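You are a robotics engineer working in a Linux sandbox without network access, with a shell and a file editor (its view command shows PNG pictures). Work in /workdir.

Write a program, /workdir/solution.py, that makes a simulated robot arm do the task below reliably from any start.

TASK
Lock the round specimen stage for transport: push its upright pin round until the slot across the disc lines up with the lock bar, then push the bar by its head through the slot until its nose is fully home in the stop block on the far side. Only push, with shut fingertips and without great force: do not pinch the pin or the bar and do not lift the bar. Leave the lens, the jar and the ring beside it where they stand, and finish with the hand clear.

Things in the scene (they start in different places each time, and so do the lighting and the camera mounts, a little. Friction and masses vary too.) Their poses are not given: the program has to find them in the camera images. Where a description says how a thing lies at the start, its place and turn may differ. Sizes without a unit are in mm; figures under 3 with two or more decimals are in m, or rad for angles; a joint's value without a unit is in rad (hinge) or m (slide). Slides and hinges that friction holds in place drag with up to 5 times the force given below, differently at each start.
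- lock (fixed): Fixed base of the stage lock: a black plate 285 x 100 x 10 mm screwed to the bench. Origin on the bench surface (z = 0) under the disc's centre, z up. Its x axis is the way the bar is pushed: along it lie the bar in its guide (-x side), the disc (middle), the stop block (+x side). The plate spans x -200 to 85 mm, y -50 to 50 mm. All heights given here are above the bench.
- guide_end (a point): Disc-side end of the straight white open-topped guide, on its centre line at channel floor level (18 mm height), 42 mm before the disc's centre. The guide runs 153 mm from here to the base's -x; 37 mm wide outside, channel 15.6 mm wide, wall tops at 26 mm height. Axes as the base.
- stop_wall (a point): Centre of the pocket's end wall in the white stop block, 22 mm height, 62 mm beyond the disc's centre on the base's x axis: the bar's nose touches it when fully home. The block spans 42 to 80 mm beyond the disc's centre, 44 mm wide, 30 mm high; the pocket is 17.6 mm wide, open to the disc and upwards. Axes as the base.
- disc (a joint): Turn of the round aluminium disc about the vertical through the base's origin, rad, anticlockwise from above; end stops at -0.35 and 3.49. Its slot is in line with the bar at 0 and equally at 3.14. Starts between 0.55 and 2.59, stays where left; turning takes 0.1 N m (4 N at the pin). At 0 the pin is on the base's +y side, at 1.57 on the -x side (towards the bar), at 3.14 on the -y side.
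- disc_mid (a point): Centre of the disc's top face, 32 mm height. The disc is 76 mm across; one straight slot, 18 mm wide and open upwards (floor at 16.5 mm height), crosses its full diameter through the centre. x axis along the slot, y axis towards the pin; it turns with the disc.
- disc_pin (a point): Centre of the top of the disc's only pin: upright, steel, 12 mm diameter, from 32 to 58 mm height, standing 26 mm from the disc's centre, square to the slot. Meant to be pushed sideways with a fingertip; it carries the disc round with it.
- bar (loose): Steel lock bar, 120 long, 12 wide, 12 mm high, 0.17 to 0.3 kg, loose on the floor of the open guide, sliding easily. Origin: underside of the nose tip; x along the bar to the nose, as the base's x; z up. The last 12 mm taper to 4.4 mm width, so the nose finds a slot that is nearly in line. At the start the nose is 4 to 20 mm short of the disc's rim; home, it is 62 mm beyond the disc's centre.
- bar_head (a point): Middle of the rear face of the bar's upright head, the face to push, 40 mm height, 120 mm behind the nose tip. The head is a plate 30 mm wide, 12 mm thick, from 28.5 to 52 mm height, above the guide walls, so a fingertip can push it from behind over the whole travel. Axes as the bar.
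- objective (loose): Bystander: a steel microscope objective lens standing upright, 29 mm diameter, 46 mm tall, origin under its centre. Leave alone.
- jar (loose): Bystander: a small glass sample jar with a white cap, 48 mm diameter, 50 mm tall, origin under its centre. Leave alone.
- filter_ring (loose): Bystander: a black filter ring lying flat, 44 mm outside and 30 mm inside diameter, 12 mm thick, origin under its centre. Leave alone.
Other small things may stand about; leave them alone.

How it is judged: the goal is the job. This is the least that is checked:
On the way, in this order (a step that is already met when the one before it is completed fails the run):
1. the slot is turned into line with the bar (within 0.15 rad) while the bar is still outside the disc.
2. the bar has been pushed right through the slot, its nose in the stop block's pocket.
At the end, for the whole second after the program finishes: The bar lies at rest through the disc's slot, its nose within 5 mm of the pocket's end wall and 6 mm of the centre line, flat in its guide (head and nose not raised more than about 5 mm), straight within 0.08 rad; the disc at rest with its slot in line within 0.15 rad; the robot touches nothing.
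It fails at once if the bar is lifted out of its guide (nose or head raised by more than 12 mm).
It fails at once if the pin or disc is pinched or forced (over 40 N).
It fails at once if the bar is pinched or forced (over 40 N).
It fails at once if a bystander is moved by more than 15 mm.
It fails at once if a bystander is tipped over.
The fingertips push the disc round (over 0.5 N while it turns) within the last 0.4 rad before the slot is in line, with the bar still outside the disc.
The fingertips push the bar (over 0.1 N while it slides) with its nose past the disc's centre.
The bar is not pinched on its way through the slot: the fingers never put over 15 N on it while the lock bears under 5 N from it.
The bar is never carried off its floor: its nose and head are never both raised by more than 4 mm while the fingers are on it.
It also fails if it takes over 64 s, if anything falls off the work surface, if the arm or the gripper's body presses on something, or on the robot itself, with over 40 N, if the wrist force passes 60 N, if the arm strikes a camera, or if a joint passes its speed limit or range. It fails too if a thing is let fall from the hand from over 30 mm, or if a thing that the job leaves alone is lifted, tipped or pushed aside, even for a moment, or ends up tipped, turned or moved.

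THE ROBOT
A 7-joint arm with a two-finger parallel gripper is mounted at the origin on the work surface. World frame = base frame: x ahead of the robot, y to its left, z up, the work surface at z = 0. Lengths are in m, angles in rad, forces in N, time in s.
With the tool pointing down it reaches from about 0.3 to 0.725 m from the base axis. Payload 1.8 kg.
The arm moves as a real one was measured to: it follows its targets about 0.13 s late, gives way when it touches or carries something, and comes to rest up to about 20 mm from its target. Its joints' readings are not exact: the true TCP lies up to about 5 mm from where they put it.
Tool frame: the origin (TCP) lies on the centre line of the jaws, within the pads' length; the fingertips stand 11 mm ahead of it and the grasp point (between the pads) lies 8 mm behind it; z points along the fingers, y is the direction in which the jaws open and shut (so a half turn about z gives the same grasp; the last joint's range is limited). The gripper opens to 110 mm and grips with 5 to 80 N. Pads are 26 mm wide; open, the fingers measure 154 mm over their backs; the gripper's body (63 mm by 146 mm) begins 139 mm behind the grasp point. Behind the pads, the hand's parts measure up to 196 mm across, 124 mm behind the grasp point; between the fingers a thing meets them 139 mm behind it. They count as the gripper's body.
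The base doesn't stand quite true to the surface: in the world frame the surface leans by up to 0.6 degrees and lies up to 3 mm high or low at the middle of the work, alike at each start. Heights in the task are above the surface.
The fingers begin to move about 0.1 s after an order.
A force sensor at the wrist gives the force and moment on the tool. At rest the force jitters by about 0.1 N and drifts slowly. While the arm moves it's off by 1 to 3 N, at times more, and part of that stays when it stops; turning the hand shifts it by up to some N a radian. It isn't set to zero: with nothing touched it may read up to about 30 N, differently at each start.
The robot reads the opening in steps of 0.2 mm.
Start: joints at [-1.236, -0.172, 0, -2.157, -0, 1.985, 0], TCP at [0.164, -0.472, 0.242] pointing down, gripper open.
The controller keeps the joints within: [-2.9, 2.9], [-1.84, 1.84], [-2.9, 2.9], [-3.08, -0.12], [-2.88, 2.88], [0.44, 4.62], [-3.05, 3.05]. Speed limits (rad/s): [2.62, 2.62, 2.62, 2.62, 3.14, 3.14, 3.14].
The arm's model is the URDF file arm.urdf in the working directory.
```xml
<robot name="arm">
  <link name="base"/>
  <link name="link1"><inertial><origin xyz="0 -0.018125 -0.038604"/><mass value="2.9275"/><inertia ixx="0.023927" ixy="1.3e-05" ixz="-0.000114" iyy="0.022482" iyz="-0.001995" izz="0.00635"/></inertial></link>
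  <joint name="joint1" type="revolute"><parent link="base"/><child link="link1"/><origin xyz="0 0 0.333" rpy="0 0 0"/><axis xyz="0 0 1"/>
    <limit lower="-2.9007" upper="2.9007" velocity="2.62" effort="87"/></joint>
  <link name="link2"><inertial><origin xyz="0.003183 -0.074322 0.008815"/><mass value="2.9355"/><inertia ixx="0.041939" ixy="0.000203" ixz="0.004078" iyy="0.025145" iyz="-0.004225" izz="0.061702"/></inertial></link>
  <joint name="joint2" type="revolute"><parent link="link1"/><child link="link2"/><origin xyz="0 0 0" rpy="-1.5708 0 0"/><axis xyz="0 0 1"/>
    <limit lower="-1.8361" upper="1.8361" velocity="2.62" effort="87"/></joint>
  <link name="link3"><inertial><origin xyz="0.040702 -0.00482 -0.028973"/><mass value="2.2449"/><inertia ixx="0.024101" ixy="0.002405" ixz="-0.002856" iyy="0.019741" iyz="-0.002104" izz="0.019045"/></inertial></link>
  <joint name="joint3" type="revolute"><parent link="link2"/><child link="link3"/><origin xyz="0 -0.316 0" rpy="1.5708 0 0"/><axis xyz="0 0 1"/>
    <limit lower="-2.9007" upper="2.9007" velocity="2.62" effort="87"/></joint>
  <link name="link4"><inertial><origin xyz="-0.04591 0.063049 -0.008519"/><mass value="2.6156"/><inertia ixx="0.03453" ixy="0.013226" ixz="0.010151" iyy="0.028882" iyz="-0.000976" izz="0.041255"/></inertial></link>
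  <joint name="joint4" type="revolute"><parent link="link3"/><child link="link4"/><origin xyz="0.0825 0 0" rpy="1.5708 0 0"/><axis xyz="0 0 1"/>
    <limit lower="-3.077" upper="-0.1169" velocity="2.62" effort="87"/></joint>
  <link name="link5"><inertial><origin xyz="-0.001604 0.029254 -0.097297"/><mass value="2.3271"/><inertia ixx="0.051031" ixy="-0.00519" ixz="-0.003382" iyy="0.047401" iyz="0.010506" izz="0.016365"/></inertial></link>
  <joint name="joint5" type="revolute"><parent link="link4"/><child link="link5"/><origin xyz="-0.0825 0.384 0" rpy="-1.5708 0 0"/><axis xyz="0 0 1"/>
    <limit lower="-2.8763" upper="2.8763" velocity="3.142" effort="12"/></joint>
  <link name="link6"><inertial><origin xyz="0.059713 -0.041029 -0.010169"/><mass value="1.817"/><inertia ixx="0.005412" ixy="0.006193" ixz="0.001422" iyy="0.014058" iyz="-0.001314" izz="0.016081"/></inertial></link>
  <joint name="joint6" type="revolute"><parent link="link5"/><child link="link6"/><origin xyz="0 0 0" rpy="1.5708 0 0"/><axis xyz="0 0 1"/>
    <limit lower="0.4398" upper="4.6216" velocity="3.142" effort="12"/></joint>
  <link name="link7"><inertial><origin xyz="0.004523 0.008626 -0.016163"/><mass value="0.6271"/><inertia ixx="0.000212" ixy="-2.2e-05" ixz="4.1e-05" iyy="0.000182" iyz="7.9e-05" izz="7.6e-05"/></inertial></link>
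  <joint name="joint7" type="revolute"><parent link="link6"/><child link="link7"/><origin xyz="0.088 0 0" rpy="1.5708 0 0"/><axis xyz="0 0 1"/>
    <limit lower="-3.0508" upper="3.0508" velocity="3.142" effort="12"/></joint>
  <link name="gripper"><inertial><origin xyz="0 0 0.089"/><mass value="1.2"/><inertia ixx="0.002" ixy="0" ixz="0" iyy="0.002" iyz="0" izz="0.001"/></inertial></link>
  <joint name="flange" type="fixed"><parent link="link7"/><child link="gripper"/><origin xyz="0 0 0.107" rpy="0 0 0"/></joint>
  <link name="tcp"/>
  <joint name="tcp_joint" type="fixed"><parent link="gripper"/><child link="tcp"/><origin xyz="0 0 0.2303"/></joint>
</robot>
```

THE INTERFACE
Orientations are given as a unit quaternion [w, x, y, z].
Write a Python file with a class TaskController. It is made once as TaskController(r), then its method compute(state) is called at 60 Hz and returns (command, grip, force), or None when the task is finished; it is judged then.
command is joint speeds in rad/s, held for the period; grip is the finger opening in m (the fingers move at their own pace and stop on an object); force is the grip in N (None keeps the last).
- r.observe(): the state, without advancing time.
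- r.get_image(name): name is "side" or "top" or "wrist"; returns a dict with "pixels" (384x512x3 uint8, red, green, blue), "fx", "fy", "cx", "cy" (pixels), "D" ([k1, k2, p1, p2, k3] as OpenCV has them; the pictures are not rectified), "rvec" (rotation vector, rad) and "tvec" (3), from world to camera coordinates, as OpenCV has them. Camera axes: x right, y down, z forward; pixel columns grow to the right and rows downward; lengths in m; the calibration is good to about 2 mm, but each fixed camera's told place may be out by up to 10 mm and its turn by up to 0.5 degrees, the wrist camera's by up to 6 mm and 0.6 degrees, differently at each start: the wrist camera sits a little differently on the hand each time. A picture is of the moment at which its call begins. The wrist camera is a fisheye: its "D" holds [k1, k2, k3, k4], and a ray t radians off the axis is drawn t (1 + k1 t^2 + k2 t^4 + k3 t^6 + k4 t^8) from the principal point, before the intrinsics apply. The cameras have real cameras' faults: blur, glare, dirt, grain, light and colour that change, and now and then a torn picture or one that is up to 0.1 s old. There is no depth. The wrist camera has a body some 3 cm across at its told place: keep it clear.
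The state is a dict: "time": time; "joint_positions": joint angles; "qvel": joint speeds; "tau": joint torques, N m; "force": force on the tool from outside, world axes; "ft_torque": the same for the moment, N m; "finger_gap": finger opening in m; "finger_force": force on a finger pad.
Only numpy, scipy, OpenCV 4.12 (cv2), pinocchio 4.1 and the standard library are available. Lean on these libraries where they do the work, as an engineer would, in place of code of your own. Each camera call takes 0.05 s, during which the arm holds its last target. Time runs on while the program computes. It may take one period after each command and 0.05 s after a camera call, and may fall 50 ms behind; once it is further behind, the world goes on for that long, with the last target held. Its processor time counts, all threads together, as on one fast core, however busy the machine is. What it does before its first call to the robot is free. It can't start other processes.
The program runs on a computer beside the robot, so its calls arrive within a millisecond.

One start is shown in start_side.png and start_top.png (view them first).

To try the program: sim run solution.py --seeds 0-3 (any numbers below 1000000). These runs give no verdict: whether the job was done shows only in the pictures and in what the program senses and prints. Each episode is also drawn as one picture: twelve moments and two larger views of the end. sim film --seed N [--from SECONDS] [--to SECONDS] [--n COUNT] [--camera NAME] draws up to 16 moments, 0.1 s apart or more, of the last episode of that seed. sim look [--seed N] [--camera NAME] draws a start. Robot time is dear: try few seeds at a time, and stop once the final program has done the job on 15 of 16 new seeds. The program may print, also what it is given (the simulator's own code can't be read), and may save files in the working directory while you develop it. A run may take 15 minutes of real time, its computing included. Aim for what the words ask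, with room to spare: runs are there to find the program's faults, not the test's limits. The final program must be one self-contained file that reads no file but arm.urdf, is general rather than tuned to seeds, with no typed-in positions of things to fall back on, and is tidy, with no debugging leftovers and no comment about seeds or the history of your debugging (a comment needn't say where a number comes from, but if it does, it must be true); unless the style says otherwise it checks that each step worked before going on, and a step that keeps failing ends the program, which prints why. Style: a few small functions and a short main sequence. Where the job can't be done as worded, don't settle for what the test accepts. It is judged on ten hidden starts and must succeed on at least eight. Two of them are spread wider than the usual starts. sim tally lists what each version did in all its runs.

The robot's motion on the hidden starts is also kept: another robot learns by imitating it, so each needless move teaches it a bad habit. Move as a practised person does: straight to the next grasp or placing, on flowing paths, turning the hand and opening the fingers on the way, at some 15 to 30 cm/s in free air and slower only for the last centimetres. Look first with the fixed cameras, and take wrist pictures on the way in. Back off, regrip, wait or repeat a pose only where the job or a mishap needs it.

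```bash
cd /workdir; ls -la; sim --help; cat arm.urdf | head -5; nproc
```

View /workdir/start_side.png

View /workdir/start_top.png

```text
total 500
drwxr-xr-x  3 agent agent   4096 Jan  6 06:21 .
drwxr-xr-x 23 root  root    4096 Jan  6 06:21 ..
-rw-r--r--  1 agent agent   3548 Jan  1  1970 arm.urdf
drwxr-xr-x  2 agent agent   4096 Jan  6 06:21 pics
-rw-r--r--  1 agent agent 275711 Jan  1  1970 start_side.png
-rw-r--r--  1 agent agent 213975 Jan  1  1970 start_top.png
usage: sim [-h] {run,look,film,tally} ...

positional arguments:
  {run,look,film,tally}

options:
  -h, --help            show this help message and exit
<robot name="arm">
  <link name="base"/>
  <link name="link1"><inertial><origin xyz="0 -0.018125 -0.038604"/><mass value="2.9275"/><inertia ixx="0.023927" ixy="1.3e-05" ixz="-0.000114" iyy="0.022482" iyz="-0.001995" izz="0.00635"/></inertial></link>
  <joint name="joint1" type="revolute"><parent link="base"/><child link="link1"/><origin xyz="0 0 0.333" rpy="0 0 0"/><axis xyz="0 0 1"/>
    <limit lower="-2.9007" upper="2.9007" velocity="2.62" effort="87"/></joint>
4
```

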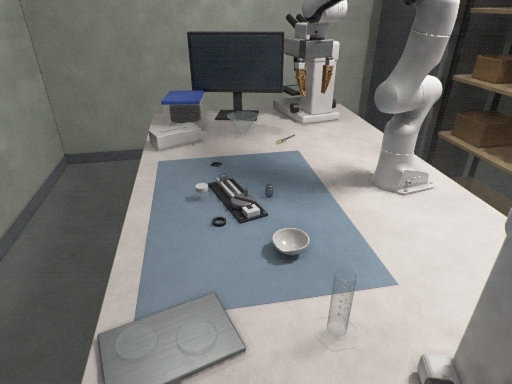

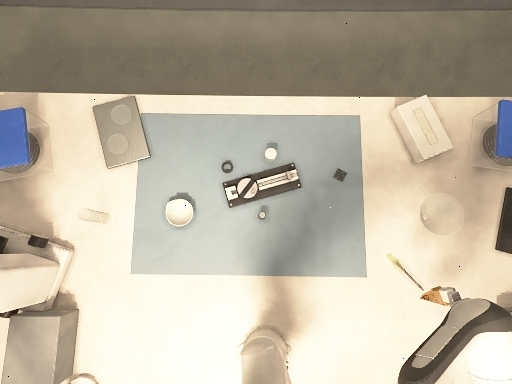

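```bash
cd /workdir; for c in run look film tally; do sim $c --help; done; ls pics; python3 -c "import cv2,scipy,pinocchio;print(cv2.__version__,scipy.__version__)"; python3 -c "import matplotlib"; python3 -c "import PIL"
```

```bash
cd /workdir; sim look --seed 1; sim look --seed 1 --camera wrist; ls pics
```

```text
usage: sim run [-h] [--seeds SEEDS] [--film] program

positional arguments:
  program

options:
  -h, --help     show this help message and exit
  --seeds SEEDS
  --film
usage: sim look [-h] [--seed SEED] [--camera CAMERA]

options:
  -h, --help       show this help message and exit
  --seed SEED
  --camera CAMERA
usage: sim film [-h] [--seed SEED] [--from START] [--to STOP] [--n N]
                [--camera CAMERA]

options:
  -h, --help       show this help message and exit
  --seed SEED
  --from START
  --to STOP
  --n N
  --camera CAMERA
usage: sim tally [-h] [program]

positional arguments:
  program

options:
  -h, --help  show this help message and exit
4.12.0 1.16.1
Traceback (most recent call last):
  File "<string>", line 1, in <module>
    import matplotlib
ModuleNotFoundError: No module named 'matplotlib'
```

```text
picture: /workdir/pics/look_1.png
picture: /workdir/pics/look_2.png
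look_1.png
look_2.png
```

View /workdir/pics/look_1.png

View /workdir/pics/look_2.png

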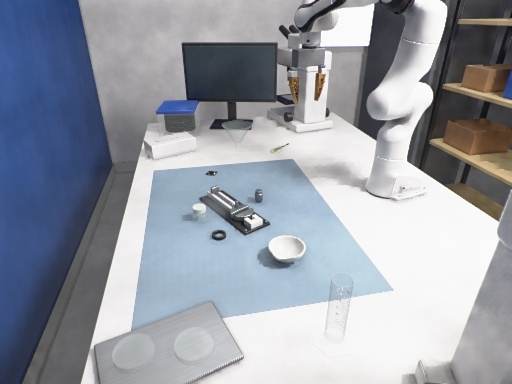

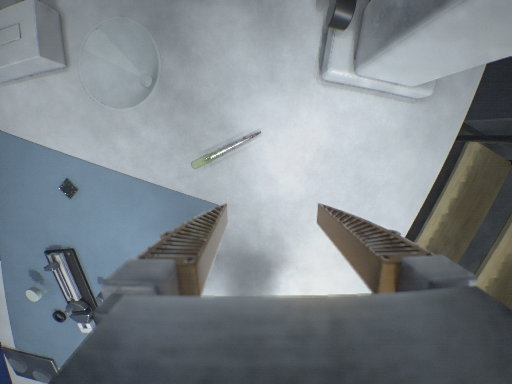

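```bash
cd /workdir; mkdir -p data; cat > grab.py <<'E'
import numpy as np, pickle, time, os
class TaskController:
    def __init__(s,r):
        s.r=r
    def compute(s,st):
        d={n:s.r.get_image(n) for n in ('top','side','wrist')}
        d['state']=st
        d['top2']=s.r.get_image('top')
        n=len(os.listdir('data'))
        pickle.dump(d,open(f'data/start_{time.time_ns()}.pkl','wb'))
        if n==0:
            print(st)
            for k in ('top','side','wrist'): print(k,{a:b for a,b in d[k].items() if a!='pixels'})
        return None
E
time sim run grab.py --seeds 0-11; ls data pics
```

```text
seed 0: ran (1.5 s)
  peaks (forces smoothed over 0.04 s; joint_speed as a share of its limit): {'wrist_N': 0.04, 'joint_speed': 0.0}
seed 1: ran (1.5 s)
  peaks (forces smoothed over 0.04 s; joint_speed as a share of its limit): {'wrist_N': 0.04, 'joint_speed': 0.0}
  printed:
    {'time': 0.0, 'joint_positions': array([-1.23599961e+00, -1.70714330e-01,  5.10105071e-05, -2.15686138e+00,
            9.60534692e-07,  1.98522103e+00, -1.84965925e-06]), 'qvel': array([-0.00320707, -0.00021462,  0.00385254,  0.00258226,  0.00201784,
            0.00276702,  0.00175879]), 'tau': array([ -0.22864245, -27.23101129,  -0.41502631,  25.21183122,
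             0.72899224,   2.65046395,  -0.0643398 ]), 'force': array([ 0.64562441, -4.51548516, -1.9964744 ]), 'ft_torque': array([ 0.01424763, -0.01387084,  0.01073593]), 'finger_force': 0.0, 'finger_gap': 0.110595}
    top {'fx': 320.08000000000004, 'fy': 320.08000000000004, 'cx': 248.14000000000001, 'cy': 198.45999999999998, 'D': array([0.028, 0.   , 0.   , 0.   , 0.   ]), 'rvec': array([ 2.16294982, -2.12807268,  0.2051287 ]), 'tvec': array([0.03255878, 0.52245385, 1.11391561])}
    side {'fx': 347.368, 'fy': 346.91200000000003, 'cx': 255.436, 'cy': 190.284, 'D': array([-0.05131,  0.06301, -0.00028,  0.00131, -0.0217 ]), 'rvec': array([ 0.26824046,  2.59526059, -1.5742664 ]), 'tvec': array([ 0.48657708, -0.0063687 ,  1.30748492])}
    wrist {'fx': 189.64000000000001, 'fy': 190.08, 'cx': 255.5, 'cy': 191.5, 'D': array([0.3497, 0.0012, 0.    , 0.    ]), 'rvec': array([-0.51312279,  3.03781136,  0.35464629]), 'tvec': array([0.0215564 , 0.45618726, 0.57258398])}
seed 2: ran (1.5 s)
  peaks (forces smoothed over 0.04 s; joint_speed as a share of its limit): {'wrist_N': 0.04, 'joint_speed': 0.0}
seed 3: ran (1.5 s)
  peaks (forces smoothed over 0.04 s; joint_speed as a share of its limit): {'wrist_N': 0.04, 'joint_speed': 0.0}
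seed 4: ran (1.5 s)
  peaks (forces smoothed over 0.04 s; joint_speed as a share of its limit): {'wrist_N': 0.04, 'joint_speed': 0.0}
seed 5: ran (1.5 s)
  peaks (forces smoothed over 0.04 s; joint_speed as a share of its limit): {'wrist_N': 0.04, 'joint_speed': 0.0}
seed 6: ran (1.5 s)
  peaks (forces smoothed over 0.04 s; joint_speed as a share of its limit): {'wrist_N': 0.04, 'joint_speed': 0.0}
seed 7: ran (1.5 s)
  peaks (forces smoothed over 0.04 s; joint_speed as a share of its limit): {'wrist_N': 0.04, 'joint_speed': 0.0}
seed 8: ran (1.5 s)
  peaks (forces smoothed over 0.04 s; joint_speed as a share of its limit): {'wrist_N': 0.04, 'joint_speed': 0.0}
seed 9: ran (1.5 s)
  peaks (forces smoothed over 0.04 s; joint_speed as a share of its limit): {'wrist_N': 0.04, 'joint_speed': 0.0}
seed 10: ran (1.5 s)
  peaks (forces smoothed over 0.04 s; joint_speed as a share of its limit): {'wrist_N': 0.04, 'joint_speed': 0.0}
seed 11: ran (1.5 s)
  peaks (forces smoothed over 0.04 s; joint_speed as a share of its limit): {'wrist_N': 0.04, 'joint_speed': 0.0}
12 run
data:
start_1799216522736582283.pkl
start_1799216523306841619.pkl
start_1799216523625660050.pkl
start_1799216524723886945.pkl
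start_1799216533227538168.pkl
start_1799216534616370525.pkl
start_1799216535663503753.pkl
start_1799216535842870262.pkl
start_1799216544146954597.pkl
start_1799216545970120289.pkl
start_1799216546477643308.pkl
start_1799216547274238851.pkl

pics:
look_1.png
look_2.png

real	0m34.008s
user	0m0.029s
sys	0m0.025s
```

```bash
cd /workdir; cat > v1.py <<'E'
import pickle,glob,cv2,numpy as np
fs=sorted(glob.glob('data/start_*'))
T=[];S=[]
for f in fs:
    d=pickle.load(open(f,'rb'))
    for k in ('top','side','wrist'):
        c=d[k];R=cv2.Rodrigues(c['rvec'])[0];print(k,np.round(-R.T@c['tvec'],3),np.round(R[2],2),round(c['fx']),end=' | ')
    print()
    T.append(cv2.resize(d['top']['pixels'][110:260,160:360,::-1],None,fx=2.4,fy=2.4,interpolation=cv2.INTER_CUBIC))
    S.append(cv2.resize(d['side']['pixels'][130:280,140:340,::-1],None,fx=2.4,fy=2.4,interpolation=cv2.INTER_CUBIC))
for n,L in (('t',T),('s',S)):
    cv2.imwrite(f'pics/{n}.png',np.vstack([np.hstack(L[i:i+4]) for i in (0,4,8)]))
E
python3 v1.py
```

View /workdir/pics/t.png

View /workdir/pics/s.png

```text
top [0.33  0.068 1.184] [ 0.17 -0.02 -0.99] 320 | side [0.701 1.044 0.605] [-0.17 -0.87 -0.46] 347 | wrist [ 0.21  -0.537  0.452] [-0.08  0.22 -0.97] 190 | 
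top [0.335 0.045 1.205] [ 0.16 -0.   -0.99] 320 | side [0.684 1.047 0.608] [-0.14 -0.87 -0.48] 347 | wrist [ 0.21  -0.537  0.452] [-0.08  0.22 -0.97] 190 | 
top [0.359 0.034 1.222] [ 0.12  0.   -0.99] 320 | side [0.702 1.061 0.603] [-0.17 -0.86 -0.48] 347 | wrist [ 0.21  -0.537  0.452] [-0.08  0.22 -0.97] 190 | 
top [0.331 0.037 1.19 ] [ 0.16  0.03 -0.99] 320 | side [0.687 1.057 0.613] [-0.15 -0.87 -0.47] 347 | wrist [ 0.21  -0.537  0.452] [-0.08  0.22 -0.97] 190 | 
top [0.347 0.038 1.206] [ 0.16 -0.   -0.99] 320 | side [0.677 1.054 0.603] [-0.12 -0.87 -0.48] 347 | wrist [ 0.21  -0.537  0.452] [-0.08  0.22 -0.97] 190 | 
top [0.326 0.051 1.184] [ 0.18 -0.01 -0.98] 320 | side [0.684 1.074 0.598] [-0.14 -0.87 -0.47] 347 | wrist [ 0.21  -0.537  0.452] [-0.08  0.22 -0.97] 190 | 
top [0.336 0.045 1.215] [ 0.15 -0.01 -0.99] 320 | side [0.689 1.043 0.625] [-0.16 -0.86 -0.48] 347 | wrist [ 0.21  -0.537  0.452] [-0.08  0.22 -0.97] 190 | 
top [0.314 0.045 1.193] [ 0.18  0.02 -0.98] 320 | side [0.676 1.043 0.605] [-0.14 -0.86 -0.48] 347 | wrist [ 0.21  -0.537  0.452] [-0.08  0.22 -0.97] 190 | 
top [0.332 0.058 1.222] [ 0.16 -0.01 -0.99] 320 | side [0.708 1.062 0.606] [-0.15 -0.88 -0.46] 347 | wrist [ 0.21  -0.537  0.452] [-0.08  0.22 -0.97] 190 | 
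top [0.349 0.043 1.203] [ 0.16  0.02 -0.99] 320 | side [0.676 1.069 0.605] [-0.13 -0.87 -0.48] 347 | wrist [ 0.21  -0.537  0.452] [-0.08  0.22 -0.97] 190 | 
top [0.341 0.047 1.22 ] [ 0.13  0.01 -0.99] 320 | side [0.703 1.032 0.617] [-0.14 -0.87 -0.47] 347 | wrist [ 0.21  -0.537  0.452] [-0.08  0.22 -0.97] 190 | 
top [0.329 0.036 1.205] [ 0.17  0.03 -0.99] 320 | side [0.695 1.073 0.604] [-0.13 -0.87 -0.47] 347 | wrist [ 0.21  -0.537  0.452] [-0.08  0.22 -0.97] 190 |
```

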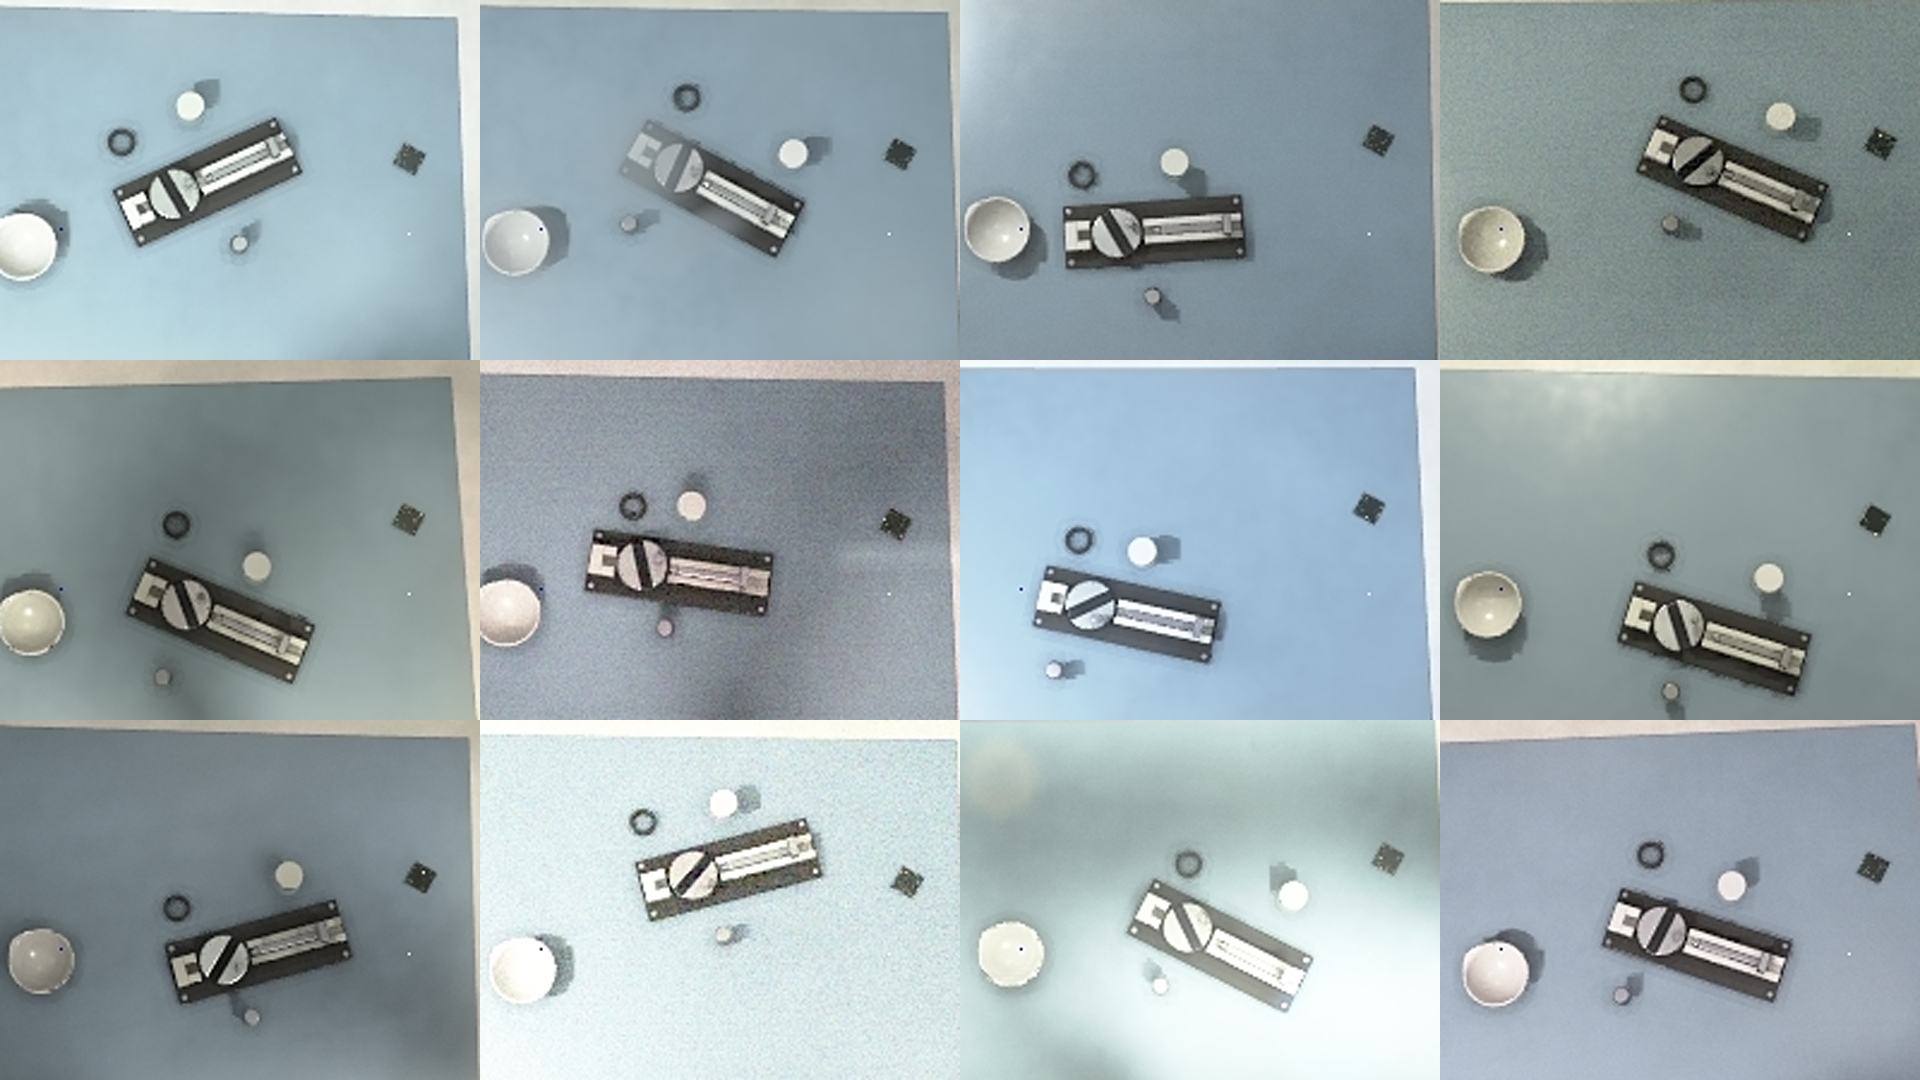

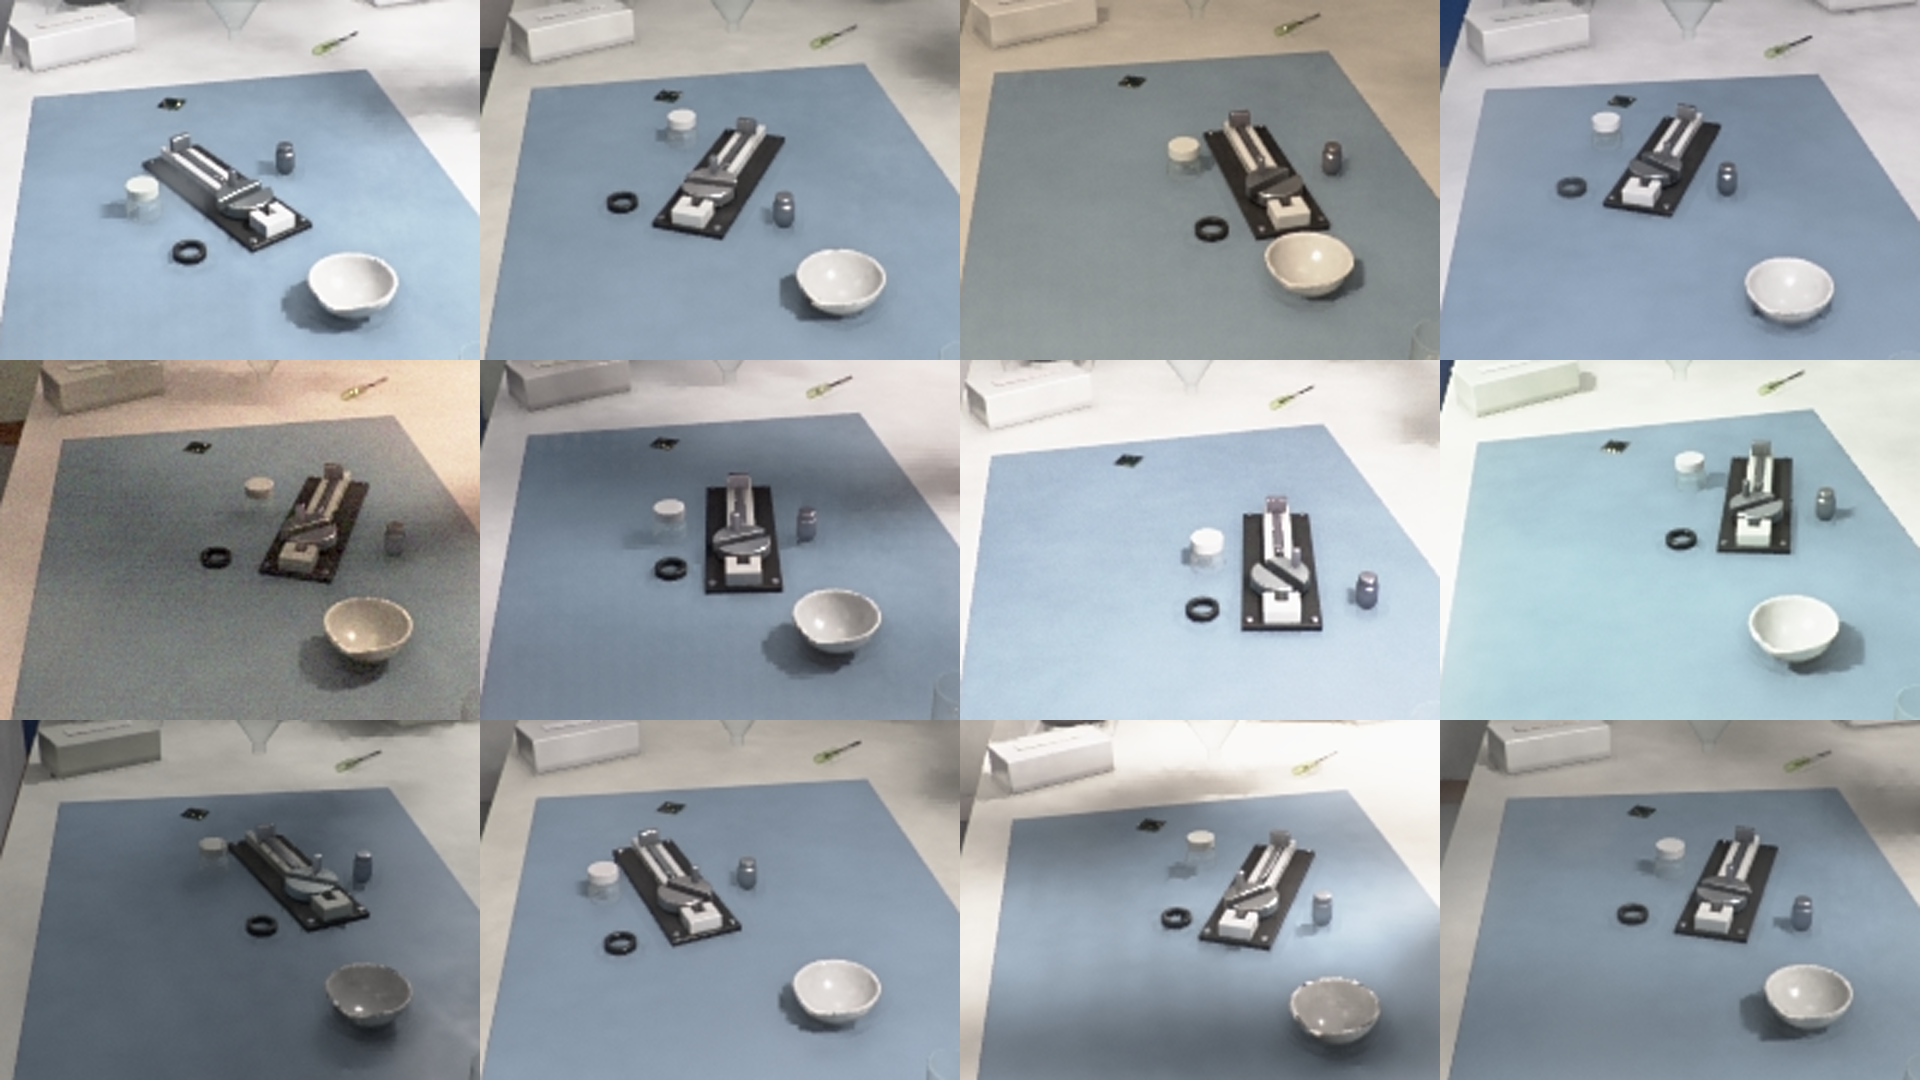

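```bash
cd /workdir; cat > base.py <<'E'
import numpy as np, cv2, pinocchio as pin
from scipy.spatial.transform import Rotation as Rot
cv2.setNumThreads(1)
DT=1/60
def rz(a):
    c,s=np.cos(a),np.sin(a);return np.array([[c,-s,0],[s,c,0],[0,0,1.]])
class Pic:
    def __init__(s,im,fish):
        s.rgb=im['pixels'];s.grey=cv2.cvtColor(s.rgb,cv2.COLOR_RGB2GRAY).astype(np.float32)
        s.R=cv2.Rodrigues(np.asarray(im['rvec'],float))[0];s.t=np.asarray(im['tvec'],float)
        s.f=np.array([im['fx'],im['fy']]);s.c=np.array([im['cx'],im['cy']]);s.D=np.asarray(im['D']);s.fish=fish
    def pix(s,p):
        xy=p[...,:2]/p[...,2:];r2=(xy**2).sum(-1,keepdims=True);D=s.D
        if s.fish:
            r=np.sqrt(r2)+1e-12;t=np.arctan(r);t2=t*t
            xy=xy*t*(1+t2*(D[0]+t2*(D[1]+t2*(D[2]+t2*D[3]))))/r
        else:
            x,y=xy[...,:1],xy[...,1:]
            xy=xy*(1+r2*(D[0]+r2*(D[1]+r2*D[4])))+np.concatenate([2*D[2]*x*y+D[3]*(r2+2*x*x),D[2]*(r2+2*y*y)+2*D[3]*x*y],-1)
        return xy*s.f+s.c
    def project(s,p): return s.pix(p@s.R.T+s.t)
    def sample(s,uv,img=None):
        uv=uv.astype(np.float32);return cv2.remap(s.grey if img is None else img,uv[...,0],uv[...,1],cv2.INTER_LINEAR,borderMode=cv2.BORDER_REPLICATE)
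def coarse(P):
    px=.004
    X,Y=np.meshgrid(np.arange(.15,.95,px),np.arange(-.5,.5,px))
    plan=P.sample(P.project(np.dstack([X,Y,np.full_like(X,.02)])))
    plan=np.log(plan+20)
    g=np.arange(-42,43)*px;U,V=np.meshgrid(g,g);best=(-1,)
    for a in np.arange(0,2*np.pi,np.pi/40):
        x=U*np.cos(a)+V*np.sin(a)-.0575;y=np.abs(-U*np.sin(a)+V*np.cos(a))
        T=np.zeros(U.shape,np.float32)
        T[(abs(x+.0575)<.1425)&(y<.05)]=-1
        T[(x>-.195)&(x<-.042)&(y<.0185)]=.4
        T[(x>.042)&(x<.08)&(y<.022)]=.4
        T[np.hypot(x,y)<.038]=0
        m=(abs(x+.0575)<.158)&(y<.065)
        T=(T-T[m].mean())*m
        sc=cv2.matchTemplate(plan,T.astype(np.float32),cv2.TM_CCOEFF_NORMED)
        _,v,_,(j,i)=cv2.minMaxLoc(sc)
        if v>best[0]: best=(v,X[i+42,j+42]+.0575*np.cos(a),Y[i+42,j+42]+.0575*np.sin(a),a)
    return best
def slot0(P,x,y,a):
    th=np.arange(0,np.pi,.02);u,v=np.meshgrid(np.linspace(-.03,.03,13),[-.004,0,.004,-.015,.015]);u=u.ravel();v=v.ravel();w=np.where(abs(v)<.01,-1/3,1/2)
    A=(th+a)[:,None]
    p=np.dstack([x+u*np.cos(A)-v*np.sin(A),y+u*np.sin(A)+v*np.cos(A),np.full((len(th),len(u)),.03)])
    return th[np.argmax(P.sample(P.project(p))@w)]
M=pin.buildModelFromUrdf('arm.urdf');Dd=M.createData();F=M.getFrameId('tcp')
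def fk(q):
    pin.framesForwardKinematics(M,Dd,q);T=Dd.oMf[F];return T.translation.copy(),T.rotation.copy()
def jac(q): return pin.computeFrameJacobian(M,Dd,q,F,pin.LOCAL_WORLD_ALIGNED)
def down(yaw): return rz(yaw)@np.diag([1,-1,-1.])
E
cat > t1.py <<'E'
from base import *
import pickle,glob,time
for f in sorted(glob.glob('data/start_*')):
    d=pickle.load(open(f,'rb'));P=Pic(d['top'],False);t=time.time();b=coarse(P);print(np.round(b,3),slot0(P,*b[1:]),round(time.time()-t,3))
    p,R=fk(d['state']['joint_positions']);W=Pic(d['wrist'],True)
print(p,R);print('cam in tool',R.T@(-W.R.T@W.t-p),R.T@W.R.T)
L=[cv2.resize(pickle.load(open(f,'rb'))['wrist']['pixels'][170:320,90:450,::-1],None,fx=2.6,fy=2.6,interpolation=cv2.INTER_CUBIC) for f in sorted(glob.glob('data/start_*'))[:8]]
cv2.imwrite('pics/w.png',np.vstack([np.hstack(L[i:i+2]) for i in (0,2,4,6)]))
E
python3 t1.py
```

View /workdir/pics/w.png

```text
[0.605 0.552 0.099 2.042] 1.62 0.124
[0.576 0.596 0.067 1.1  ] 1.6600000000000001 0.119
[0.6   0.473 0.125 1.649] 2.04 0.124
[0.531 0.604 0.005 1.178] 1.08 0.118
[0.516 0.488 0.081 1.178] 2.2800000000000002 0.119
[0.57  0.551 0.113 1.414] 1.9000000000000001 0.142
[0.594 0.471 0.164 1.335] 0.68 0.121
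[0.565 0.447 0.02  1.335] 2.1 0.124
[0.56  0.48  0.027 1.885] 0.8200000000000001 0.13
[0.522 0.641 0.06  1.806] 0.6 0.129
[0.549 0.504 0.043 1.1  ] 2.48 0.199
[0.598 0.532 0.061 1.178] 1.46 0.189
[ 0.16429854 -0.47217644  0.24157836] [[ 3.28628314e-01 -9.44459284e-01 -3.04327941e-04]
 [-9.44458875e-01 -3.28628455e-01  8.78399205e-04]
 [-9.29623105e-04 -1.24162439e-06 -9.99999568e-01]]
cam in tool [ 0.07580664 -0.02235054 -0.21039457] [[ 1.58471213e-05 -9.73254380e-01 -2.29730082e-01]
 [ 9.99998484e-01 -3.84642898e-04  1.69852585e-03]
 [-1.74146177e-03 -2.29729761e-01  9.73252898e-01]]
```

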